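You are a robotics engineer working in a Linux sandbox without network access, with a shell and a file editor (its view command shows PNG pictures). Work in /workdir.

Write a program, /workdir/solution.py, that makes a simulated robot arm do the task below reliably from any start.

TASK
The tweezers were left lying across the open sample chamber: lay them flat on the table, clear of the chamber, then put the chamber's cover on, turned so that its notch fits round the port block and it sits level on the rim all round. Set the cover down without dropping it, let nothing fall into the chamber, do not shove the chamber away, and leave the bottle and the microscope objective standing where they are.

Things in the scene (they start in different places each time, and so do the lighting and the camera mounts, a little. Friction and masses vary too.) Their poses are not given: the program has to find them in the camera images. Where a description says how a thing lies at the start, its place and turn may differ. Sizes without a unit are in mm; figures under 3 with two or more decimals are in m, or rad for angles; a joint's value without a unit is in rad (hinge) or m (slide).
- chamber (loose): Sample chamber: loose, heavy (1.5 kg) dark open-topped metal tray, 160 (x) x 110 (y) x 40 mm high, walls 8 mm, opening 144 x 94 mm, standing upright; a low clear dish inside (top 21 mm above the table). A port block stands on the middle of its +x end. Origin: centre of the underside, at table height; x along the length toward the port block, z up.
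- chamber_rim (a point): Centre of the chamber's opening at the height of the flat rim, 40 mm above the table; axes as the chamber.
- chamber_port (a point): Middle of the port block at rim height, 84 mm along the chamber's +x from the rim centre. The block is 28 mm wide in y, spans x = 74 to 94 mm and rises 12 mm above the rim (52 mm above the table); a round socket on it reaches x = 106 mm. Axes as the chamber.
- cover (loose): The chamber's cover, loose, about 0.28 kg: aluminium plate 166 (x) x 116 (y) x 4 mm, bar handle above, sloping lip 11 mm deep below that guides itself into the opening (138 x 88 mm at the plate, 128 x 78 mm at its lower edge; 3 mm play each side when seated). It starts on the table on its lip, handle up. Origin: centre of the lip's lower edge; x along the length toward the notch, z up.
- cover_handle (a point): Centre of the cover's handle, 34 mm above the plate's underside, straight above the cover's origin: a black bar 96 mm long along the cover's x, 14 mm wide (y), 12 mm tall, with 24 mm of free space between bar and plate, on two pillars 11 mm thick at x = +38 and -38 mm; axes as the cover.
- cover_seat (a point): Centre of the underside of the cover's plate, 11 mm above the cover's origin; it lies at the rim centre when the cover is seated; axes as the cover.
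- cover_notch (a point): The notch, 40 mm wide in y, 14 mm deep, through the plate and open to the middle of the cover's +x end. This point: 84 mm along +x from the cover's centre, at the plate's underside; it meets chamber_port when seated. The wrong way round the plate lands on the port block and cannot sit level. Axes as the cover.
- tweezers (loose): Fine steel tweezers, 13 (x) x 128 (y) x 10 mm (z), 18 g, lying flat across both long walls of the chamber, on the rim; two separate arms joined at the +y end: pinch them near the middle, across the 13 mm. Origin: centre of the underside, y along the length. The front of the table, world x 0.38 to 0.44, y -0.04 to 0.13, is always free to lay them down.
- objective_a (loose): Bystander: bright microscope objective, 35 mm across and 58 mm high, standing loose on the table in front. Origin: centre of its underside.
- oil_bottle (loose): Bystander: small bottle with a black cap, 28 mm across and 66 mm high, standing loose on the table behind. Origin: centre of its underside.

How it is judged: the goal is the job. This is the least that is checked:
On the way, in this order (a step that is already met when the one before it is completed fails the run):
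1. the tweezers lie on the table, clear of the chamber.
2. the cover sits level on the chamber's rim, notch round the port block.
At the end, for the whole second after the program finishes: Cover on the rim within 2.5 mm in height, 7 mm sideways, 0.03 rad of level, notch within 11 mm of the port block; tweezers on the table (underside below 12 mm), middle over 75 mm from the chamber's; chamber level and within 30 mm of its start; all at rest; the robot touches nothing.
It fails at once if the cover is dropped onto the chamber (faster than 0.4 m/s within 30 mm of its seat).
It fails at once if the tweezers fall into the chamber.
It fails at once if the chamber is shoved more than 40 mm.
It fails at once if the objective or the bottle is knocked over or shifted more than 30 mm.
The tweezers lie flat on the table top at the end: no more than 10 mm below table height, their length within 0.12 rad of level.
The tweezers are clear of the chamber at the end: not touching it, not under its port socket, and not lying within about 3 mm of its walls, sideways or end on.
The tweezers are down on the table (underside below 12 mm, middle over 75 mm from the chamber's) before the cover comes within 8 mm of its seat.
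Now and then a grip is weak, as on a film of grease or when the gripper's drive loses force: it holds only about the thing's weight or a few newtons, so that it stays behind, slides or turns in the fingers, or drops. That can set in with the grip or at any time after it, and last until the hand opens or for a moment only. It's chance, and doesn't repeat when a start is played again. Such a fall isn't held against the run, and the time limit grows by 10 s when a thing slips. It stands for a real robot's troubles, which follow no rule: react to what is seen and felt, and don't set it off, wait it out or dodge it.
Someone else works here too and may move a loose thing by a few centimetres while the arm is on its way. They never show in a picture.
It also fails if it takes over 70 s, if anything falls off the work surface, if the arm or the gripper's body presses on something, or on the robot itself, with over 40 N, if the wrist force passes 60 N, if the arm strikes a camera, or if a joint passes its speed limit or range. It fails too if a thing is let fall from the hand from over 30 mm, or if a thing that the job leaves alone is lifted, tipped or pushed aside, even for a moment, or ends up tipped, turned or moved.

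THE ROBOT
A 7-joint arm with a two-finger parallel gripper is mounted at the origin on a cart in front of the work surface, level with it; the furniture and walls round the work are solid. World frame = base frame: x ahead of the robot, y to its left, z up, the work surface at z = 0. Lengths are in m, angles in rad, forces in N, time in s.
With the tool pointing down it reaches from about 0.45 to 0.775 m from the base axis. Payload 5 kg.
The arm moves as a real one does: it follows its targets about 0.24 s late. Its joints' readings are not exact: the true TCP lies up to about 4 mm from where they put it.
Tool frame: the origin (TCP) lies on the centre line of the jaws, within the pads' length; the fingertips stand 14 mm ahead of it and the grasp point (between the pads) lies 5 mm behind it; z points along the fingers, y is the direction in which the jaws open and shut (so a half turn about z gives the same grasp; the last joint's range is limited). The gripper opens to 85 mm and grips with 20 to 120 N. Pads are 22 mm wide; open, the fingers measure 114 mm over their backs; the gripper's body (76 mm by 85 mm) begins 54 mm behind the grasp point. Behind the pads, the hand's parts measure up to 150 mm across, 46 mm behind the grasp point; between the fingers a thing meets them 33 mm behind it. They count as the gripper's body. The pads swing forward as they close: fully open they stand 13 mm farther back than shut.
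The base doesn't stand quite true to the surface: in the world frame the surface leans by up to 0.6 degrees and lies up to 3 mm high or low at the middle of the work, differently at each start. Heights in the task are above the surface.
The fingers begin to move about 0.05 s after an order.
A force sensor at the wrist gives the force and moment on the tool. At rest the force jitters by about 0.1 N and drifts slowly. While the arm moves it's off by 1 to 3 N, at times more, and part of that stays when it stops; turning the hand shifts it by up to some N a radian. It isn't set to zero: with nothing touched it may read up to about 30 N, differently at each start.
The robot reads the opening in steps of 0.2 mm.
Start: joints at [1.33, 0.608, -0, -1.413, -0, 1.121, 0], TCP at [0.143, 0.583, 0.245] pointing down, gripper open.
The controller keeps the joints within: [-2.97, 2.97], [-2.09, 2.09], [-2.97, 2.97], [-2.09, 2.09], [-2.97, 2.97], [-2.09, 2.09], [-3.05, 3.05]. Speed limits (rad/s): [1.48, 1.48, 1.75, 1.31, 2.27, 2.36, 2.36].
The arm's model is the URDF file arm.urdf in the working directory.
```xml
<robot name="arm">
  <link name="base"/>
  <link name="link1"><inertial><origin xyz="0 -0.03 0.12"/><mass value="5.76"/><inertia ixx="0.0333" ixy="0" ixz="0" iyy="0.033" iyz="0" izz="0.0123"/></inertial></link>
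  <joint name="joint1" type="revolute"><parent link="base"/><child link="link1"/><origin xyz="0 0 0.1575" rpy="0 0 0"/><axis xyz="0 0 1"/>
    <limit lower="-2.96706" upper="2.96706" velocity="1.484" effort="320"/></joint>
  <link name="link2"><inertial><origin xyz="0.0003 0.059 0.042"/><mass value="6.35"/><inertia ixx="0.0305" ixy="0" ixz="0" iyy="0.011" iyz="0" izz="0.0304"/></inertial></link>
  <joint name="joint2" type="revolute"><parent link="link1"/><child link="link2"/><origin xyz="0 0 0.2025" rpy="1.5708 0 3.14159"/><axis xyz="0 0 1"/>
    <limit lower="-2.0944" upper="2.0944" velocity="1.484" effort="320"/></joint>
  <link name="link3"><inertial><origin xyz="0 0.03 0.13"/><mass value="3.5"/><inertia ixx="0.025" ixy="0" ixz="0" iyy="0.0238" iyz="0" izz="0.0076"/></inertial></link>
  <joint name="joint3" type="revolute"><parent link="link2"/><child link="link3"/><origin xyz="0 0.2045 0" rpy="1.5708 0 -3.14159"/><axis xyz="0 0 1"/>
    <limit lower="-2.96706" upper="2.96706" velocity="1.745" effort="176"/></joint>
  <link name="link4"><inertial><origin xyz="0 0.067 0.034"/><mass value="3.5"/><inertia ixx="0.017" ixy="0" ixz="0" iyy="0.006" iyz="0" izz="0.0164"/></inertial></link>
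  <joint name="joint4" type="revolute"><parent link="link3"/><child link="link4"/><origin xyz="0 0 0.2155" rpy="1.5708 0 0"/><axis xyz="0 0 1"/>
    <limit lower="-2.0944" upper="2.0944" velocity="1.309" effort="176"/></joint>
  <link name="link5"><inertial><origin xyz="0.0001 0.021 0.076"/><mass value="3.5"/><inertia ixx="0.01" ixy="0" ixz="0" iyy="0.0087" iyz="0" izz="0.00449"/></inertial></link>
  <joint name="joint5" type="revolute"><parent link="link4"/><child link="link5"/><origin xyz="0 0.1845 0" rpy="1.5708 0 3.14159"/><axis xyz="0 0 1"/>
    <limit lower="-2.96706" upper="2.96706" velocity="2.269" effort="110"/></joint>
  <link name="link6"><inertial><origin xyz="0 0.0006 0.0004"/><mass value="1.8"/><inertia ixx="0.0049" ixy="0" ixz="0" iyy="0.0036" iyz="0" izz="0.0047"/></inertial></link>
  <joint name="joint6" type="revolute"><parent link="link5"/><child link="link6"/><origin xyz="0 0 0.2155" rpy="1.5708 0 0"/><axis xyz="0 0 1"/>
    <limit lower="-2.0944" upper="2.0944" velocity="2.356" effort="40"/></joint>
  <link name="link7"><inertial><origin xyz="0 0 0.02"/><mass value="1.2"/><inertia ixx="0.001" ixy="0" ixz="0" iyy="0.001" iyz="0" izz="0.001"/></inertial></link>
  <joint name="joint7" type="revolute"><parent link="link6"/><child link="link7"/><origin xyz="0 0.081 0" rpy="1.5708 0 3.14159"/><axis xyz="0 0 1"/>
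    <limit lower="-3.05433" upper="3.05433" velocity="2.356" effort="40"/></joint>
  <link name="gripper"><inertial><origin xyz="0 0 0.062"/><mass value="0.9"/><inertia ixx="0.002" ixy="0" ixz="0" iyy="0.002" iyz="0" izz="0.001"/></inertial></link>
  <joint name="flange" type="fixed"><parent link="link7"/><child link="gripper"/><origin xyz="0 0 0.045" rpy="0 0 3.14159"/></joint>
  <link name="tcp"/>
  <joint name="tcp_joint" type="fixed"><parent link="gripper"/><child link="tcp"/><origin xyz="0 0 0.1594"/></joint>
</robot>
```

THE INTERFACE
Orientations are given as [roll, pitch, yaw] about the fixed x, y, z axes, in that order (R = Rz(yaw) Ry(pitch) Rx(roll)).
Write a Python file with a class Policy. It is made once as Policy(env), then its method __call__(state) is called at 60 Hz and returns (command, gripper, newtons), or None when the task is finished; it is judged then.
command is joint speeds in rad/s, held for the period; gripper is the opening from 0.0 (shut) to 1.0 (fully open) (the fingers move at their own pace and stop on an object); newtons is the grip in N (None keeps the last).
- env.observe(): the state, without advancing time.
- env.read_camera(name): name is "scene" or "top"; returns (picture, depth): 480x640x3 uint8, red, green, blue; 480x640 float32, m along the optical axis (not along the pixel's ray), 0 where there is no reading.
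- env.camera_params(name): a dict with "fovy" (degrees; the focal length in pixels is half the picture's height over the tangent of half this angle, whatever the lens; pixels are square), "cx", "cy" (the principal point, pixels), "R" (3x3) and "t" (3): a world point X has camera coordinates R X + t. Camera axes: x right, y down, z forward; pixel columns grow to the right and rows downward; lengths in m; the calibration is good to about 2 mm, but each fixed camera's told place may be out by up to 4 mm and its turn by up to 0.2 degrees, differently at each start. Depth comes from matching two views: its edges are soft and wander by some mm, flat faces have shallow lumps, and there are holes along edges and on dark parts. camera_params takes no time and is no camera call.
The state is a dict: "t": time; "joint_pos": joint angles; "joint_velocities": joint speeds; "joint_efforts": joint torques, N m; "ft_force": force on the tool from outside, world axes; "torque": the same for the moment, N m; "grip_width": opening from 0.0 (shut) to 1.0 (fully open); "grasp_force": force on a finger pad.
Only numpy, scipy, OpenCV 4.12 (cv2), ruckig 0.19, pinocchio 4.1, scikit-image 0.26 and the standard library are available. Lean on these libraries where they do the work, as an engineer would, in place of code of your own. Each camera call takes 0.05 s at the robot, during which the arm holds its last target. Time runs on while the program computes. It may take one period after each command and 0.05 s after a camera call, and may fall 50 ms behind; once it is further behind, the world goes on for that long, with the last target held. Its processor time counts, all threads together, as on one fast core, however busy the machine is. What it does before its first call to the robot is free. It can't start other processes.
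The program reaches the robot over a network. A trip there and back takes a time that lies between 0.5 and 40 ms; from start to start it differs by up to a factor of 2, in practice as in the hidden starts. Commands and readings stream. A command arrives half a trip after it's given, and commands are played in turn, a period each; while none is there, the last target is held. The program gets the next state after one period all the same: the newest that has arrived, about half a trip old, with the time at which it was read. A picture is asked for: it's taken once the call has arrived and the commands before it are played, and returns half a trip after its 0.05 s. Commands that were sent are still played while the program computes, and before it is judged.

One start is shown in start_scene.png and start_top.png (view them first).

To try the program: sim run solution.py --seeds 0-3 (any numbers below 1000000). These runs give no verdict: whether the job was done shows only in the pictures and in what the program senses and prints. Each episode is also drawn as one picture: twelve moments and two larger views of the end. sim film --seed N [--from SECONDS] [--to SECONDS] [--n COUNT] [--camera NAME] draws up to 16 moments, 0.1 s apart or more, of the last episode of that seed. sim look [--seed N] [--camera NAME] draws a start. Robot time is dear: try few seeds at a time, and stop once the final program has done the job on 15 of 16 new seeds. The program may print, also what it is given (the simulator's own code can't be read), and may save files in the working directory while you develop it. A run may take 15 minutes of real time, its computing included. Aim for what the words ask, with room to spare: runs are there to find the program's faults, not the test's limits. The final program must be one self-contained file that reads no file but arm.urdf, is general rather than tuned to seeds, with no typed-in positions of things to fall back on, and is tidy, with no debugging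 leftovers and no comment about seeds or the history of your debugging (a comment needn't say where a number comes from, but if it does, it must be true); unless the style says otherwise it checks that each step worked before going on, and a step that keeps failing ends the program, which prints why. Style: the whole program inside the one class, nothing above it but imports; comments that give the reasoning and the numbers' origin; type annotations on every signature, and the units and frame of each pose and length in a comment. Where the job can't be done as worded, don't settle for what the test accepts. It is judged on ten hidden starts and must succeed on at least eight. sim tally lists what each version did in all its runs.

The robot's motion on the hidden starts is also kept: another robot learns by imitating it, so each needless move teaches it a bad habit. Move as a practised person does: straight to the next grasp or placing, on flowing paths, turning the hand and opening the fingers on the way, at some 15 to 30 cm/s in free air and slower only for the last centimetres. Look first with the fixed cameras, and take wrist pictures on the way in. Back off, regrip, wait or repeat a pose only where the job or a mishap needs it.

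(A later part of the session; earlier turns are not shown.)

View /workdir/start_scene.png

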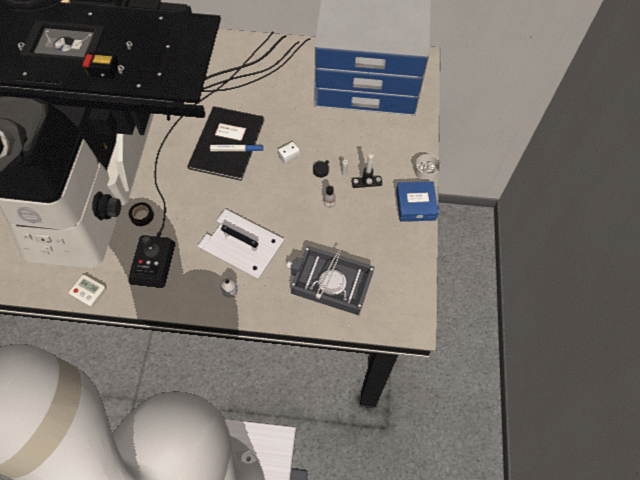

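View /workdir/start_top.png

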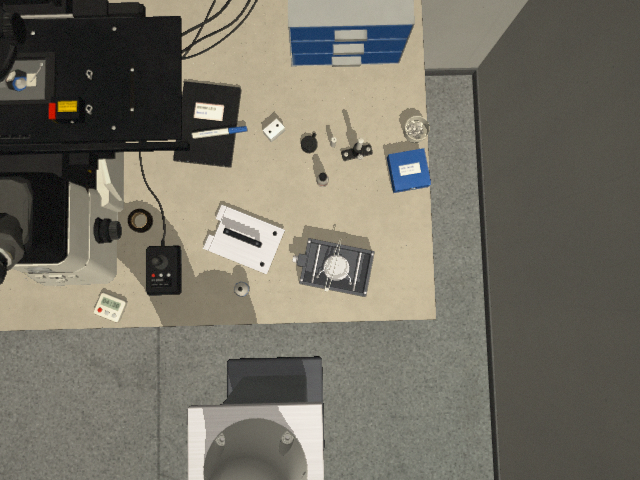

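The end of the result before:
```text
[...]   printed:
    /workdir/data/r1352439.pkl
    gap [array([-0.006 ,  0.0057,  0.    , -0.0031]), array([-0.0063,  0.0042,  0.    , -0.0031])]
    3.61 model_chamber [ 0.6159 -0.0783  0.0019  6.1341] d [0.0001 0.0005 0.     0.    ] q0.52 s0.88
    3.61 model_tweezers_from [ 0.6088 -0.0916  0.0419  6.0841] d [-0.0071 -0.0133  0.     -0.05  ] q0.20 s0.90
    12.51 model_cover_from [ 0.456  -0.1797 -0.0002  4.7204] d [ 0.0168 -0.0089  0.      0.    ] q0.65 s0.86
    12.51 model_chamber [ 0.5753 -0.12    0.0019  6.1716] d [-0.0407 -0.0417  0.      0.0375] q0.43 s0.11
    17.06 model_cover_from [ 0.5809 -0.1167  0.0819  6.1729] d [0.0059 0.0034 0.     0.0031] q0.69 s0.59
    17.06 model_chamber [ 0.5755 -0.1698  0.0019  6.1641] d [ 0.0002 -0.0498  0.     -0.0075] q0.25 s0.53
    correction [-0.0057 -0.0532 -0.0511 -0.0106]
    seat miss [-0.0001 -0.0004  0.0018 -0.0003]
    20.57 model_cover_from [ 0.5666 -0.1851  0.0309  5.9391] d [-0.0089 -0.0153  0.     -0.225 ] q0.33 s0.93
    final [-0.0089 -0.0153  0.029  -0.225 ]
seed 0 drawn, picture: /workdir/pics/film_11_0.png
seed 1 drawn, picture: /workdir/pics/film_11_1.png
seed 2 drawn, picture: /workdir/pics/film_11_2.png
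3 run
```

```bash
cd /workdir; cat > sh.py <<'E'
import sys,pickle,numpy as np,cv2
rows=[]
for f in sys.argv[1:]:
    d=pickle.load(open('data/r%s.pkl'%f,'rb'))
    for c,(im,dep),a,b in d['shots'][2:]:
        i=cv2.resize(im[130:350,150:430,::-1],None,fx=1.7,fy=1.7,interpolation=cv2.INTER_CUBIC);cv2.putText(i,'%s %.2f-%.2f'%(c,a['t'],b['t']),(5,20),0,.6,(0,0,255),2);rows.append(i)
while len(rows)%4: rows.append(rows[0]*0)
cv2.imwrite('a.png',np.vstack([np.hstack(rows[i:i+4]) for i in range(0,len(rows),4)]))
E
python sh.py 1339196 1352439
cat > lg.py <<'E'
import sys,pickle,numpy as np,pinocchio as pin
np.set_printoptions(precision=1,suppress=True,linewidth=200,floatmode='fixed')
m=pin.buildModelFromUrdf('arm.urdf');dd=m.createData()
def fk(q): pin.framesForwardKinematics(m,dd,q);return dd.oMf[m.getFrameId('tcp')].translation*1e3
d=pickle.load(open('data/r%s.pkl'%sys.argv[1],'rb'));f0=d['log'][0][0]['ft_force'];t0=d['log'][0][0]['torque']
for a in sys.argv[2:]:
  a,b,n=map(float,a.split(':'))
  for s,q,o in [l for l in d['log'] if a<=l[0]['t']<=b][::int(n)]:
    print('%.3f'%s['t'],fk(s['joint_pos']),fk(q)-fk(s['joint_pos']),'F',s['ft_force']-f0,'T',(s['torque']-t0)*1e3,'w%.1f/%.0f g%.1f'%(s['grip_width']*85,o*1e3,s['grasp_force']))
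  print()
E
python lg.py 1339196 0:22:12 9.3:10.3:1 18.2:19.4:2
```

View /workdir/a.png

View /workdir/pics/film_11_1.png

```text
0.000 [143.1 582.7 245.3] [ 0.0 -0.0 -0.0] F [0.0 0.0 0.0] T [0.0 0.0 0.0] w85.0/45 g0.0
0.475 [143.2 582.6 245.3] [ 5.2 -8.2 -1.1] F [-0.1  0.3  0.0] T [ 9.5 21.8  5.7] w70.6/45 g0.0
0.675 [146.8 576.7 244.5] [ 24.0 -37.9  -5.0] F [-1.0  1.4 -0.2] T [57.1 50.0 -4.3] w45.2/45 g0.0
0.875 [163.5 551.6 241.2] [ 37.1 -59.7  -7.9] F [-0.9  0.9  0.1] T [49.5 44.2 -0.2] w45.0/45 g0.0
1.075 [190.1 511.1 235.9] [ 40.2 -66.3  -8.8] F [-1.1  0.6  0.4] T [ 20.4  21.4 -12.7] w45.0/45 g0.0
1.275 [219.4 465.5 229.9] [ 40.6 -67.7  -9.0] F [-0.3  0.4  0.6] T [ 15.6  38.0 -35.8] w45.0/45 g0.0
1.475 [249.2 418.8 223.7] [ 40.7 -68.0  -9.0] F [-0.3  0.4  0.2] T [ 23.0  31.8 -45.6] w45.0/45 g0.0
1.675 [279.0 371.8 217.4] [ 40.6 -68.0  -9.0] F [-1.9  0.1  0.1] T [ 17.5  41.0 -56.6] w45.0/45 g0.0
1.875 [308.7 324.8 211.2] [ 41.1 -70.1  -9.6] F [-1.2  0.2  1.0] T [ 37.6  53.4 -55.2] w45.0/45 g0.0
2.075 [338.7 276.5 204.4] [ 39.0 -74.0 -12.2] F [-0.9 -0.1  0.0] T [ 52.2  54.6 -67.4] w45.0/45 g0.0
2.275 [367.3 225.7 196.0] [ 34.3 -73.4 -14.0] F [-0.8 -0.1  0.7] T [ 40.9  44.1 -69.7] w45.0/45 g0.0
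2.475 [392.7 175.0 186.2] [ 32.5 -72.5 -14.5] F [-1.9 -0.5 -0.3] T [ 58.8  64.7 -76.0] w45.0/45 g0.0
2.675 [416.7 125.1 176.2] [ 32.2 -72.3 -14.7] F [-1.8 -0.4  0.8] T [ 66.8  71.1 -75.0] w45.0/45 g0.0
2.875 [440.3  75.5 166.1] [ 32.2 -72.4 -14.8] F [-2.6  0.3 -0.2] T [ 69.6  68.6 -77.8] w45.0/45 g0.0
3.075 [463.8  25.8 155.9] [ 32.2 -72.5 -14.9] F [-2.8 -0.6 -0.3] T [ 82.7  73.0 -73.6] w45.0/45 g0.0
3.275 [487.5 -23.9 145.8] [ 32.2 -72.6 -15.0] F [-2.3  0.1 -0.5] T [ 91.0  74.8 -87.5] w45.0/45 g0.0
3.475 [511.1 -73.7 135.6] [ 32.2 -72.5 -15.1] F [-2.6  0.1 -0.0] T [ 96.5  75.9 -69.6] w45.0/45 g0.0
3.675 [ 534.7 -123.5  125.4] [ 32.1 -72.4 -15.1] F [-3.6  0.1 -0.7] T [108.3  77.7 -70.4] w45.0/45 g0.0
3.875 [ 558.3 -173.3  115.2] [ 27.3 -62.2 -13.0] F [-3.5  0.2 -0.8] T [ 95.9  69.4 -73.1] w45.0/45 g0.0
4.158 [ 583.2 -228.2  103.8] [  7.4 -17.8  -4.1] F [-2.7 -1.0  0.0] T [ 38.3  42.3 -66.6] w45.0/45 g0.0
4.358 [ 588.9 -241.6  100.4] [  1.8  -4.1 -15.4] F [-3.2 -0.1  0.6] T [100.6  68.5 -64.7] w45.0/45 g0.0
4.558 [ 590.4 -245.0   90.2] [  0.3  -0.3 -29.0] F [-3.2  0.2  0.9] T [111.5  62.1 -61.2] w45.0/45 g0.0
4.758 [ 590.8 -245.3   70.7] [ -0.0   0.2 -19.6] F [-3.2 -0.1 -0.1] T [117.3  66.6 -69.4] w45.0/45 g0.0
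4.958 [ 590.7 -245.1   56.5] [ 0.0  0.1 -5.4] F [-3.8 -0.2 -0.6] T [129.7  75.5 -73.7] w45.0/45 g0.0
5.158 [ 590.7 -245.1   52.3] [ 0.0  0.0 -1.2] F [-3.4  0.2  0.1] T [126.7  65.7 -69.2] w45.0/0 g0.0
5.358 [ 590.8 -245.1   51.3] [-0.0  0.0 -0.2] F [-3.5  0.4  0.2] T [122.1  73.1 -71.4] w21.9/0 g0.0
5.558 [ 590.8 -245.1   51.2] [-0.0  0.0 -0.1] F [-3.8  0.4  2.5] T [143.1 180.8 -67.2] w10.5/0 g31.8
5.758 [ 590.8 -245.1   51.2] [-0.0  0.1 -0.1] F [-4.1  0.5  2.8] T [144.2 185.4 -67.3] w10.5/0 g31.8
5.958 [ 590.8 -245.1   51.2] [-0.0  0.0  0.2] F [-4.0  0.5  3.0] T [154.1 200.4 -62.1] w10.5/0 g31.8
6.158 [ 590.7 -245.1   51.7] [ 0.0  0.0 15.8] F [-3.4  0.3 -0.6] T [124.8  71.4 -76.1] w10.5/0 g31.5
6.358 [ 590.7 -245.0   62.1] [-0.7  1.4 32.5] F [-3.7  0.5 -1.2] T [123.9  70.8 -75.6] w10.5/0 g31.4
6.558 [ 590.1 -243.7   83.7] [-12.8  22.2  16.3] F [-3.1 -0.1  0.5] T [ 84.4  51.9 -56.3] w10.5/0 g31.4
6.758 [ 581.7 -228.6   95.9] [-30.7  53.1   4.1] F [-2.8 -1.2  0.7] T [ 58.8  32.5 -63.8] w10.5/0 g31.4
6.958 [ 561.8 -192.2   99.2] [-38.7  65.4   0.8] F [-4.9  0.9  0.1] T [117.9  41.9 -42.5] w10.5/0 g31.4
7.158 [ 536.3 -146.2   99.9] [-40.9  68.0   0.1] F [-4.8  2.6 -0.2] T [167.5  47.3 -16.9] w10.5/0 g31.4
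7.358 [509.0 -98.0 100.0] [-41.4  68.3  -0.0] F [-5.8  1.9  0.4] T [179.7  26.1  20.6] w10.5/0 g31.4
7.558 [481.2 -49.3 100.0] [-40.9  67.3  -0.0] F [-4.9  2.3 -0.4] T [202.9   9.6  59.2] w10.5/0 g31.4
7.758 [453.9  -1.7 100.0] [-30.0  48.2  -2.4] F [-4.6  2.9  1.2] T [236.4  -2.7  95.4] w10.5/0 g31.4
7.958 [433.3  32.8  97.8] [-11.3  17.2 -27.3] F [-4.3  5.6  1.2] T [268.3   6.8 132.9] w10.5/0 g31.4
8.158 [425.2  46.0  79.6] [ -3.2   4.0 -44.8] F [-3.6  4.5  0.5] T [228.9 -27.1 146.6] w10.5/0 g31.4
8.358 [423.1  49.2  49.5] [ -1.1   0.8 -24.3] F [-4.3  4.1 -1.1] T [203.6 -34.1 146.8] w10.5/0 g31.4
8.558 [422.3  49.8  31.6] [-0.3  0.2 -8.9] F [-4.0  4.3 -0.6] T [193.7 -41.5 142.0] w10.5/0 g31.4
8.758 [422.1  50.0  24.9] [-0.1  0.0 -4.6] F [-3.8  4.2 -0.2] T [191.6 -43.5 143.8] w10.5/0 g31.4
8.958 [422.0  50.0  21.6] [-0.0  0.0 -3.7] F [-4.2  4.3 -0.2] T [197.2 -39.9 142.9] w10.5/0 g31.4
9.158 [422.0  50.0  19.0] [-0.0  0.0 -3.5] F [-3.9  4.0 -0.0] T [192.2 -39.8 153.8] w10.5/0 g31.4
9.358 [422.0  50.0  16.6] [-0.0 -0.0 -3.4] F [-4.0  4.1  0.0] T [194.2 -49.2 137.2] w10.5/0 g31.4
9.558 [422.0  50.0  14.2] [-0.0 -0.0  0.0] F [-4.2  5.5  7.3] T [375.2  62.2 139.6] w10.5/0 g32.1
9.758 [422.3  50.1  13.8] [-0.2 -0.0  0.4] F [-9.7  3.9 36.6] T [  77.1 1270.1  179.0] w10.5/0 g37.7
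9.958 [422.2  50.0  14.0] [-0.2 -0.0  0.2] F [-4.2  4.2  0.3] T [181.8 -21.9 153.6] w11.9/40 g3.0
10.158 [422.1  50.0  14.1] [-0.0 -0.0  0.1] F [-3.9  4.1  0.3] T [204.2 -45.8 144.0] w39.6/40 g0.0
10.358 [422.1  50.0  14.2] [-0.0  0.0  1.6] F [-4.0  4.2  0.1] T [205.6 -38.1 144.8] w39.9/40 g0.0
10.558 [422.0  50.0  15.8] [ 0.1 -0.0 24.7] F [-3.9  4.0 -1.1] T [196.7 -46.9 139.0] w39.9/40 g0.0
10.758 [422.2  50.0  32.3] [-0.1 -0.0 47.4] F [-4.2  4.5 -1.5] T [196.6 -40.3 145.5] w39.9/40 g0.0
10.958 [422.7  50.1  64.2] [ 3.4 -2.1 35.2] F [-3.9  4.4  1.3] T [202.0 -38.9 141.6] w39.9/40 g0.0
11.158 [425.6  48.6  89.0] [ 21.1 -10.7  11.0] F [-4.5  4.3  0.6] T [211.0  -1.8 147.5] w39.9/40 g0.0
11.358 [439.8  41.6  97.4] [ 35.6 -18.0   2.6] F [-4.4  4.4  0.4] T [221.5   4.8 115.9] w39.9/40 g0.0
11.558 [464.4  29.6  99.4] [ 39.9 -20.3   0.6] F [-4.9  3.0  0.2] T [206.1   6.2  70.4] w39.9/40 g0.0
11.758 [492.4  15.9  99.9] [ 40.8 -20.8   0.1] F [-4.1  2.1  0.3] T [194.2  20.4  28.3] w39.9/40 g0.0
11.958 [521.1   1.7 100.0] [ 40.9 -20.8  -0.0] F [-3.8  1.3  0.5] T [168.5  43.9 -10.1] w39.9/40 g0.0
12.158 [549.8 -12.6 100.0] [ 34.1 -17.4  -0.0] F [-3.7  1.2 -0.4] T [145.7  49.3 -39.7] w39.9/40 g0.0
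12.525 [584.0 -29.9 100.0] [ 5.1 -2.7 -0.3] F [-3.2  0.0  0.4] T [ 98.9  45.2 -67.9] w39.9/40 g0.0
12.725 [587.9 -31.9  99.5] [  1.0  -0.7 -14.5] F [-3.5 -0.1  0.8] T [107.0  58.0 -80.3] w39.9/40 g0.0
12.925 [588.9 -32.5  90.0] [ -0.3  -0.3 -29.0] F [-2.8  0.1  1.2] T [117.8  67.4 -73.9] w39.9/40 g0.0
13.125 [588.9 -32.7  70.2] [ -0.5  -0.2 -29.1] F [-3.1  0.5  0.5] T [108.6  68.7 -67.9] w39.9/40 g0.0
13.325 [588.6 -32.8  50.4] [ -0.2  -0.0 -11.0] F [-3.0  0.4 -0.9] T [110.5  71.2 -70.3] w39.9/40 g0.0
13.525 [588.4 -32.8  41.9] [-0.0 -0.0 -2.6] F [-3.2  0.2 -0.4] T [117.0  74.7 -72.9] w39.9/40 g0.0
13.725 [588.4 -32.8  39.9] [-0.0 -0.0 -0.6] F [-3.3  0.2 -0.2] T [110.8  73.6 -70.9] w31.7/0 g0.0
13.925 [588.5 -32.9  39.6] [-0.1  0.0 -0.3] F [-5.3  0.5  8.8] T [153.2 478.2 -79.4] w12.8/0 g59.3
14.125 [588.5 -32.8  39.6] [-0.1 -0.0 -0.3] F [-5.9  0.5 10.9] T [158.3 613.5 -82.2] w12.8/0 g59.6
14.325 [588.5 -32.9  39.6] [-0.1  0.0 -0.3] F [-6.1  0.5 11.3] T [152.4 650.8 -83.8] w12.8/0 g59.6
14.525 [588.5 -32.9  39.6] [-0.1  0.0  4.3] F [-6.1  0.5 10.4] T [151.2 611.1 -75.5] w12.8/0 g59.6
14.725 [588.2 -32.8  42.9] [ 0.2 -0.0 27.7] F [-3.4  0.1 -3.6] T [106.2  78.9 -76.6] w12.8/0 g58.4
14.925 [588.4 -32.9  61.2] [-0.0  0.0 39.4] F [-3.5 -0.2 -3.2] T [114.5  76.6 -73.3] w12.8/0 g58.4
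15.125 [588.6 -32.9  88.2] [-0.1 -3.7 32.8] F [-3.5 -0.1 -2.4] T [120.7  66.7 -74.8] w12.8/0 g58.4
15.325 [588.7 -35.7 111.0] [  0.3 -23.6  11.0] F [-3.1  0.7 -2.1] T [167.6  84.8 -78.3] w12.8/0 g58.4
15.525 [589.0 -51.4 119.4] [  0.8 -41.7   2.6] F [-3.4  1.2 -2.0] T [150.6  84.0 -81.9] w12.8/0 g58.4
15.725 [589.9 -79.9 121.4] [  0.8 -47.4   0.6] F [-2.5  0.0 -3.1] T [ 98.4  77.3 -78.9] w12.8/0 g58.4
15.925 [ 590.8 -112.8  121.8] [  0.8 -48.8   0.2] F [-1.2 -0.2 -2.3] T [ 64.3  57.5 -62.7] w12.8/0 g58.4
16.125 [ 591.7 -146.7  121.9] [  0.7 -48.9   0.1] F [-1.3 -0.7 -3.2] T [ 34.8  48.3 -43.2] w12.8/0 g58.4
16.325 [ 592.5 -180.6  121.9] [  0.5 -40.4   0.1] F [ 0.2  0.3 -2.4] T [ -5.8  22.7 -11.7] w12.8/0 g58.4
16.525 [ 593.0 -208.7  121.9] [  0.1 -17.8   0.1] F [ 0.1 -0.6 -3.1] T [-64.2  -0.5  35.8] w12.8/0 g58.4
16.725 [ 593.1 -222.0  121.9] [ 0.1 -4.5  0.1] F [ 0.5  0.5 -2.6] T [-27.6  -9.2  50.6] w12.8/0 g58.4
16.925 [ 593.1 -225.5  121.9] [ 0.1 -1.0  0.1] F [ 0.7  0.7 -2.6] T [ 3.9 -9.6 49.7] w12.8/0 g58.4
17.283 [ 593.1 -226.4  121.9] [-0.8 -3.4 -4.9] F [ 0.8  1.0 -2.3] T [ 17.1 -10.9  44.4] w12.8/0 g58.4
17.483 [ 592.6 -228.5  118.6] [ -0.6  -2.4 -13.6] F [ 0.9  0.8 -2.2] T [  1.0 -12.7  53.7] w12.8/0 g58.4
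17.683 [ 592.1 -230.3  109.3] [ -0.1  -0.6 -16.3] F [ 0.3  0.8 -2.4] T [ 1.2 -5.7 42.9] w12.8/0 g58.4
17.883 [ 592.0 -230.7   97.9] [ -0.0  -0.2 -16.9] F [ 1.1  0.9 -2.1] T [ 0.1 -6.8 46.6] w12.8/0 g58.4
18.083 [ 592.0 -230.8   86.2] [  0.0  -0.0 -11.0] F [ 0.9  0.8 -2.8] T [ 6.1 -9.9 50.2] w12.8/0 g58.4
18.283 [ 591.9 -230.8   78.1] [ 0.1 -0.0 -5.3] F [ 0.8  0.8 -2.4] T [ 16.6 -21.9  44.5] w12.8/0 g58.4
18.483 [ 591.9 -230.8   74.2] [ 0.1 -0.0 -3.8] F [ 0.5  0.7 -2.4] T [ 10.5 -13.9  46.3] w12.8/0 g58.4
18.683 [ 591.9 -230.8   71.5] [ 0.1 -0.0 -3.4] F [ 0.8  0.6 -2.3] T [  9.0 -15.9  45.9] w12.8/0 g58.4
18.883 [ 592.0 -230.9   69.1] [-0.0  0.0 -3.5] F [ 1.3 -0.2  2.4] T [159.4 133.7  51.3] w12.8/0 g59.0
19.083 [ 592.4 -231.0   68.5] [-0.3  0.1  0.3] F [-3.8  2.1 25.1] T [ 681.8 1223.5   33.5] w12.8/0 g62.1
19.283 [ 592.3 -231.0   68.7] [-0.2  0.1  0.1] F [1.8 0.0 5.0] T [265.8  82.4  37.0] w12.8/45 g59.4
19.483 [ 592.1 -230.9   68.7] [-0.0  0.0  0.1] F [0.9 0.3 0.1] T [ -8.1 -19.6  44.1] w38.4/45 g0.0
19.683 [ 592.1 -230.9   68.8] [-0.0  0.0  0.6] F [0.7 0.5 0.0] T [  5.2 -23.6  42.1] w45.0/45 g0.0
19.883 [ 592.0 -230.9   69.6] [ 0.0 -0.0 19.3] F [ 0.9  0.5 -0.6] T [ -6.2 -21.1  43.8] w45.0/45 g0.0
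20.083 [ 592.0 -230.9   82.5] [ 0.0 -0.0 45.1] F [ 0.1  1.0 -1.0] T [  1.5 -16.1  56.6] w45.0/45 g0.0
20.283 [ 592.4 -231.1  112.7] [-0.3  0.1 35.3] F [0.4 1.1 0.2] T [-11.6 -16.7  52.1] w45.0/45 g0.0
20.483 [ 592.4 -231.1  137.7] [-0.4  0.2 11.1] F [0.8 0.7 0.6] T [  0.7 -17.9  46.2] w45.0/45 g0.0

9.308 [422.0  50.0  17.2] [ 0.0  0.0 -3.4] F [-3.9  4.4 -0.0] T [194.4 -48.7 138.7] w10.5/0 g31.4
9.325 [422.0  50.0  17.0] [-0.0 -0.0 -3.5] F [-4.0  4.3 -0.0] T [187.0 -45.3 138.4] w10.5/0 g31.4
9.342 [422.0  50.0  16.8] [-0.0  0.0 -3.4] F [-4.1  4.2 -0.1] T [192.8 -39.2 145.9] w10.5/0 g31.4
9.358 [422.0  50.0  16.6] [-0.0 -0.0 -3.4] F [-4.0  4.1  0.0] T [194.2 -49.2 137.2] w10.5/0 g31.4
9.375 [422.0  50.0  16.4] [-0.0  0.0 -3.4] F [-4.1  3.9 -0.0] T [187.3 -38.2 145.7] w10.5/0 g31.4
9.392 [422.0  50.0  16.2] [-0.0  0.0 -3.4] F [-4.1  4.3 -0.2] T [187.6 -47.1 138.5] w10.5/0 g31.4
9.408 [422.0  50.0  16.0] [-0.0  0.0 -3.5] F [-4.0  4.4 -0.1] T [194.4 -44.5 139.9] w10.5/0 g31.4
9.425 [422.0  50.0  15.8] [-0.0 -0.0 -3.4] F [-4.1  4.3 -0.1] T [194.3 -50.8 143.6] w10.5/0 g31.4
9.442 [422.0  50.0  15.6] [ 0.0  0.0 -3.4] F [-4.1  4.2  0.0] T [194.0 -42.9 150.1] w10.5/0 g31.4
9.458 [422.0  50.0  15.4] [-0.0  0.0 -3.4] F [-3.9  4.2 -0.3] T [188.1 -45.0 147.5] w10.5/0 g31.4
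9.475 [422.0  50.0  15.2] [-0.0  0.0 -3.4] F [-3.9  4.1  0.0] T [194.9 -44.7 145.4] w10.5/0 g31.4
9.492 [422.0  50.0  15.0] [ 0.0 -0.0 -3.4] F [-3.9  4.3 -0.2] T [190.8 -42.8 149.1] w10.5/0 g31.4
9.508 [422.0  50.0  14.8] [-0.0  0.0 -3.4] F [-3.9  4.1  0.1] T [200.6 -39.8 152.1] w10.5/0 g31.4
9.525 [422.0  50.0  14.6] [-0.0 -0.0 -3.5] F [-4.1  4.4  1.3] T [220.0 -31.7 143.6] w10.5/0 g31.5
9.542 [422.0  50.0  14.4] [ 0.0 -0.0 -3.4] F [-4.0  5.0  2.8] T [272.1 -14.5 140.1] w10.5/0 g31.7
9.558 [422.0  50.0  14.2] [-0.0 -0.0  0.0] F [-4.2  5.5  7.3] T [375.2  62.2 139.6] w10.5/0 g32.1
9.575 [422.1  50.0  14.0] [-0.0 -0.0  0.2] F [-6.0  5.3 19.6] T [316.9 441.7 145.9] w10.5/0 g33.5
9.592 [422.1  50.1  13.9] [-0.0 -0.0  0.3] F [-8.2  4.8 32.1] T [221.3 884.9 151.0] w10.5/0 g34.9
9.608 [422.1  50.1  13.8] [-0.1 -0.0  0.4] F [-9.2  6.0 36.4] T [479.4 729.9 186.1] w10.5/0 g35.5
9.625 [422.2  50.1  13.7] [-0.2 -0.0  0.5] F [-10.7   3.6  54.2] T [ 122.8 1534.0  180.2] w10.5/0 g39.6
9.642 [422.3  50.1  13.6] [-0.2 -0.0  0.6] F [-11.3   2.5  59.7] T [ -79.0 1741.4  177.9] w10.5/0 g45.8
9.658 [422.3  50.1  13.6] [-0.2 -0.0  0.6] F [-13.6   3.4  66.9] T [  -6.3 2236.8  179.2] w10.5/0 g47.7
9.675 [422.3  50.1  13.6] [-0.3 -0.0  0.6] F [-13.1   3.6  64.3] T [  44.7 2163.0  183.5] w10.5/0 g47.1
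9.692 [422.3  50.1  13.6] [-0.2 -0.0  0.6] F [-12.4   3.6  58.7] T [  21.3 1980.2  183.7] w10.5/0 g45.2
9.708 [422.3  50.1  13.6] [-0.2 -0.0  0.5] F [-11.8   3.7  52.6] T [  33.7 1800.1  191.1] w10.5/0 g43.2
9.725 [422.3  50.1  13.7] [-0.2 -0.0  0.5] F [-11.0   3.6  47.0] T [  53.5 1633.2  177.0] w10.5/0 g41.3
9.742 [422.3  50.0  13.7] [-0.2 -0.0  0.4] F [-10.4   3.7  42.0] T [  65.1 1467.6  176.7] w10.5/0 g39.5
9.758 [422.3  50.1  13.8] [-0.2 -0.0  0.4] F [-9.7  3.9 36.6] T [  77.1 1270.1  179.0] w10.5/0 g37.7
9.775 [422.2  50.1  13.8] [-0.2 -0.0  0.4] F [-9.8  4.5 32.2] T [ 177.2 1183.8  168.9] w10.5/0 g36.8
9.792 [422.2  50.1  13.8] [-0.2 -0.0  0.4] F [-8.2  4.0 27.3] T [115.6 859.9 175.8] w10.5/0 g35.5
9.808 [422.2  50.1  13.8] [-0.2 -0.0  0.4] F [-7.0  3.8 22.8] T [ 70.8 650.3 186.8] w10.5/0 g34.6
9.825 [422.2  50.1  13.9] [-0.2 -0.0  0.3] F [-6.5  4.0 19.1] T [ 82.9 512.7 184.3] w10.5/0 g33.9
9.842 [422.2  50.0  13.9] [-0.2 -0.0  0.3] F [-5.4  4.1 16.1] T [107.3 277.4 184.8] w10.5/0 g33.4
9.858 [422.3  50.1  13.9] [-0.2 -0.0  0.3] F [-5.4  4.2 13.7] T [129.6 187.8 181.9] w10.5/40 g33.1
9.875 [422.2  50.1  13.9] [-0.2 -0.0  0.3] F [-4.9  4.3 11.9] T [125.6 152.8 171.6] w10.5/40 g32.8
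9.892 [422.3  50.0  13.9] [-0.2 -0.0  0.2] F [-4.2  4.1 10.0] T [127.7  66.9 168.6] w10.5/40 g32.6
9.908 [422.2  50.0  14.0] [-0.2 -0.0  0.2] F [-4.1  4.2  8.2] T [125.5  -8.2 169.6] w10.5/40 g32.4
9.925 [422.2  50.0  14.0] [-0.2 -0.0  0.2] F [-4.0  4.3  6.9] T [128.8 -63.1 166.8] w10.5/40 g32.3
9.942 [422.3  50.1  14.0] [-0.2 -0.0  0.2] F [-3.7  4.3  5.5] T [ 127.9 -111.1  165.7] w10.5/40 g32.1
9.958 [422.2  50.0  14.0] [-0.2 -0.0  0.2] F [-4.2  4.2  0.3] T [181.8 -21.9 153.6] w11.9/40 g3.0
9.975 [422.2  50.0  14.0] [-0.1 -0.0  0.2] F [-4.0  4.3  0.2] T [193.0 -46.0 144.7] w14.0/40 g0.0
9.992 [422.1  50.0  14.0] [-0.1 -0.0  0.2] F [-4.3  4.2  0.0] T [199.1 -29.6 142.1] w16.5/40 g0.0
10.008 [422.1  50.0  14.0] [-0.0 -0.0  0.2] F [-4.0  4.2  0.1] T [194.3 -39.9 149.0] w18.9/40 g0.0
10.025 [422.1  50.0  14.0] [-0.0  0.0  0.2] F [-4.1  4.2  0.1] T [198.7 -31.9 148.4] w21.4/40 g0.0
10.042 [422.1  50.0  14.0] [-0.0  0.0  0.2] F [-3.9  4.1  0.2] T [190.1 -44.4 147.0] w23.8/40 g0.0
10.058 [422.1  50.0  14.1] [-0.0 -0.0  0.1] F [-4.0  4.2  0.3] T [193.1 -51.4 143.1] w26.3/40 g0.0
10.075 [422.1  50.0  14.1] [-0.0  0.0  0.1] F [-3.9  4.2  0.2] T [198.6 -39.7 138.7] w28.7/40 g0.0
10.092 [422.1  50.0  14.1] [-0.0 -0.0  0.1] F [-3.9  4.3  0.2] T [199.1 -44.4 144.7] w31.2/40 g0.0
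10.108 [422.1  50.0  14.1] [-0.0 -0.0  0.1] F [-4.1  4.2  0.4] T [194.1 -41.9 137.6] w33.6/40 g0.0
10.125 [422.1  50.0  14.1] [-0.0 -0.0  0.1] F [-4.0  4.3  0.4] T [197.7 -41.2 144.9] w36.1/40 g0.0
10.142 [422.1  50.0  14.1] [-0.0  0.0  0.1] F [-4.0  4.1  0.3] T [200.2 -47.9 144.3] w38.5/40 g0.0
10.158 [422.1  50.0  14.1] [-0.0 -0.0  0.1] F [-3.9  4.1  0.3] T [204.2 -45.8 144.0] w39.6/40 g0.0
10.175 [422.1  50.0  14.1] [-0.0 -0.0  0.1] F [-4.0  4.2  0.2] T [194.0 -42.1 151.7] w39.9/40 g0.0
10.192 [422.1  50.0  14.2] [-0.0 -0.0  0.0] F [-3.9  4.3  0.2] T [193.4 -42.7 145.7] w39.9/40 g0.0
10.208 [422.0  50.0  14.1] [ 0.0 -0.0  0.1] F [-4.0  4.3  0.3] T [200.1 -44.0 150.6] w39.9/40 g0.0
10.225 [422.1  50.0  14.2] [-0.0  0.0  0.0] F [-3.9  4.2  0.2] T [194.5 -41.3 152.3] w39.9/40 g0.0
10.242 [422.0  50.0  14.2] [-0.0 -0.0  0.0] F [-3.9  4.2  0.2] T [194.2 -37.2 149.7] w39.9/40 g0.0
10.258 [422.1  50.0  14.2] [-0.0  0.0  0.0] F [-3.9  4.3  0.1] T [196.7 -44.0 142.6] w39.9/40 g0.0
10.275 [422.1  50.0  14.2] [-0.0 -0.0  0.1] F [-3.9  4.2 -0.0] T [189.8 -43.4 141.7] w39.9/40 g0.0
10.292 [422.0  50.0  14.2] [-0.0  0.0  0.1] F [-3.8  4.2  0.2] T [193.9 -46.5 142.4] w39.9/40 g0.0

18.200 [ 591.9 -230.8   80.8] [ 0.1 -0.0 -6.9] F [ 1.0  0.7 -2.5] T [  8.5 -13.8  40.4] w12.8/0 g58.4
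18.233 [ 591.9 -230.8   79.6] [ 0.1 -0.0 -6.2] F [ 0.6  0.6 -2.5] T [ 10.7 -12.6  53.6] w12.8/0 g58.4
18.267 [ 591.9 -230.8   78.6] [ 0.1 -0.0 -5.6] F [ 0.9  0.7 -2.6] T [ 11.9 -17.8  49.4] w12.8/0 g58.4
18.300 [ 591.9 -230.8   77.7] [ 0.1 -0.1 -5.1] F [ 0.9  0.8 -2.7] T [ 3.0 -9.7 42.5] w12.8/0 g58.4
18.333 [ 591.9 -230.8   76.9] [ 0.1 -0.1 -4.7] F [ 0.9  0.6 -2.6] T [  8.7 -17.5  46.8] w12.8/0 g58.4
18.367 [ 591.9 -230.8   76.2] [ 0.1 -0.0 -4.4] F [ 0.8  0.6 -2.5] T [ 6.0 -6.8 49.6] w12.8/0 g58.4
18.400 [ 591.9 -230.8   75.6] [ 0.1 -0.0 -4.1] F [ 0.9  0.6 -2.5] T [13.9 -8.9 44.1] w12.8/0 g58.4
18.433 [ 591.9 -230.8   75.0] [ 0.1 -0.0 -4.0] F [ 0.6  0.7 -2.6] T [ 9.8 -6.8 46.7] w12.8/0 g58.4
18.467 [ 591.9 -230.8   74.5] [ 0.1 -0.0 -3.8] F [ 0.6  0.6 -2.2] T [ 3.6 -1.5 48.2] w12.8/0 g58.4
18.500 [ 591.9 -230.8   73.9] [ 0.1 -0.0 -3.7] F [ 0.4  0.7 -2.3] T [ 3.7 -8.4 49.4] w12.8/0 g58.4
18.533 [ 591.9 -230.9   73.5] [ 0.1 -0.0 -3.6] F [ 0.5  0.8 -2.2] T [ 8.9 -5.5 50.5] w12.8/0 g58.4
18.567 [ 591.9 -230.9   73.0] [ 0.1 -0.0 -3.6] F [ 0.4  0.7 -2.3] T [ 5.3 -8.9 45.4] w12.8/0 g58.4
18.600 [ 591.9 -230.8   72.5] [ 0.1 -0.0 -3.5] F [ 0.5  0.8 -2.5] T [  2.0 -10.2  43.1] w12.8/0 g58.4
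18.633 [ 591.9 -230.8   72.1] [ 0.1 -0.0 -3.5] F [ 0.8  0.8 -2.5] T [ 14.1 -12.9  35.9] w12.8/0 g58.4
18.667 [ 591.9 -230.8   71.7] [ 0.1 -0.0 -3.4] F [ 0.8  0.6 -2.5] T [ 15.1 -14.2  49.0] w12.8/0 g58.4
18.700 [ 591.9 -230.9   71.3] [ 0.1 -0.0 -3.4] F [ 0.8  0.7 -2.3] T [ 11.7 -10.3  51.6] w12.8/0 g58.4
18.733 [ 591.9 -230.8   70.8] [ 0.1 -0.0 -3.4] F [ 0.7  0.4 -2.0] T [35.1 20.0 43.8] w12.8/0 g58.5
18.767 [ 591.9 -230.9   70.4] [ 0.1 -0.0 -3.4] F [ 0.9  0.7 -1.1] T [63.0 29.9 46.5] w12.8/0 g58.6
18.800 [ 592.0 -230.8   70.1] [ 0.0 -0.0 -3.4] F [ 1.0  0.3 -0.2] T [92.5 60.0 43.2] w12.8/0 g58.7
18.833 [ 592.0 -230.9   69.7] [ 0.0  0.0 -3.4] F [0.9 0.3 0.9] T [121.7  93.9  53.5] w12.8/0 g58.8
18.867 [ 592.0 -230.9   69.3] [ 0.0  0.0 -3.5] F [ 1.3 -0.1  2.0] T [149.5 113.1  49.3] w12.8/0 g59.0
18.900 [ 592.0 -230.9   68.9] [-0.0  0.0 -3.5] F [ 1.4 -0.3  3.2] T [172.6 138.3  53.3] w12.8/0 g59.1
18.933 [ 592.1 -230.9   68.6] [-0.0 -0.0  0.2] F [-1.2  0.9 16.9] T [451.4 696.8  34.8] w12.8/0 g60.9
18.967 [ 592.1 -231.0   68.5] [-0.1  0.0  0.3] F [-4.5  2.3 27.3] T [ 695.7 1340.2   33.5] w12.8/0 g62.3
19.000 [ 592.2 -231.0   68.4] [-0.2  0.1  0.4] F [-5.5  2.8 35.2] T [ 810.6 1586.9   30.7] w12.8/0 g63.4
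19.033 [ 592.4 -231.0   68.4] [-0.3  0.1  0.3] F [-5.1  2.5 32.5] T [ 772.7 1496.1   39.4] w12.8/0 g63.0
19.067 [ 592.4 -231.0   68.5] [-0.3  0.1  0.3] F [-4.2  2.3 27.4] T [ 724.2 1328.8   33.1] w12.8/0 g62.4
19.100 [ 592.4 -231.0   68.5] [-0.3  0.1  0.2] F [-3.3  2.1 22.7] T [ 649.8 1127.7   30.2] w12.8/0 g61.8
19.133 [ 592.3 -231.0   68.6] [-0.3  0.1  0.2] F [-1.9  1.5 18.2] T [551.3 861.0  42.4] w12.8/0 g61.2
19.167 [ 592.3 -231.0   68.6] [-0.3  0.1  0.2] F [-0.8  0.9 14.1] T [455.9 611.7  43.3] w12.8/0 g60.6
19.200 [ 592.3 -231.0   68.6] [-0.2  0.1  0.1] F [ 0.3  0.6 10.7] T [372.5 394.7  42.6] w12.8/0 g60.2
19.233 [ 592.3 -231.0   68.7] [-0.3  0.1  0.1] F [1.3 0.2 7.8] T [312.4 206.7  34.8] w12.8/45 g59.8
19.267 [ 592.3 -231.0   68.7] [-0.2  0.1  0.1] F [ 1.9 -0.2  5.8] T [259.2  65.1  32.1] w12.8/45 g59.5
19.300 [ 592.3 -231.0   68.7] [-0.2  0.1  0.1] F [ 1.8 -0.0  4.6] T [259.8  87.0  30.6] w12.8/45 g59.3
19.333 [ 592.2 -231.0   68.7] [-0.1  0.1  0.1] F [0.5 0.5 0.0] T [ 5.5 -7.2 38.3] w16.3/45 g0.0
19.367 [ 592.1 -230.9   68.6] [-0.0  0.0  0.1] F [0.7 0.4 0.0] T [  3.5 -16.2  47.1] w21.0/45 g0.0
19.400 [ 592.1 -230.9   68.6] [-0.0 -0.0  0.1] F [0.9 0.5 0.0] T [ -3.1 -23.4  44.7] w25.9/45 g0.0
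```

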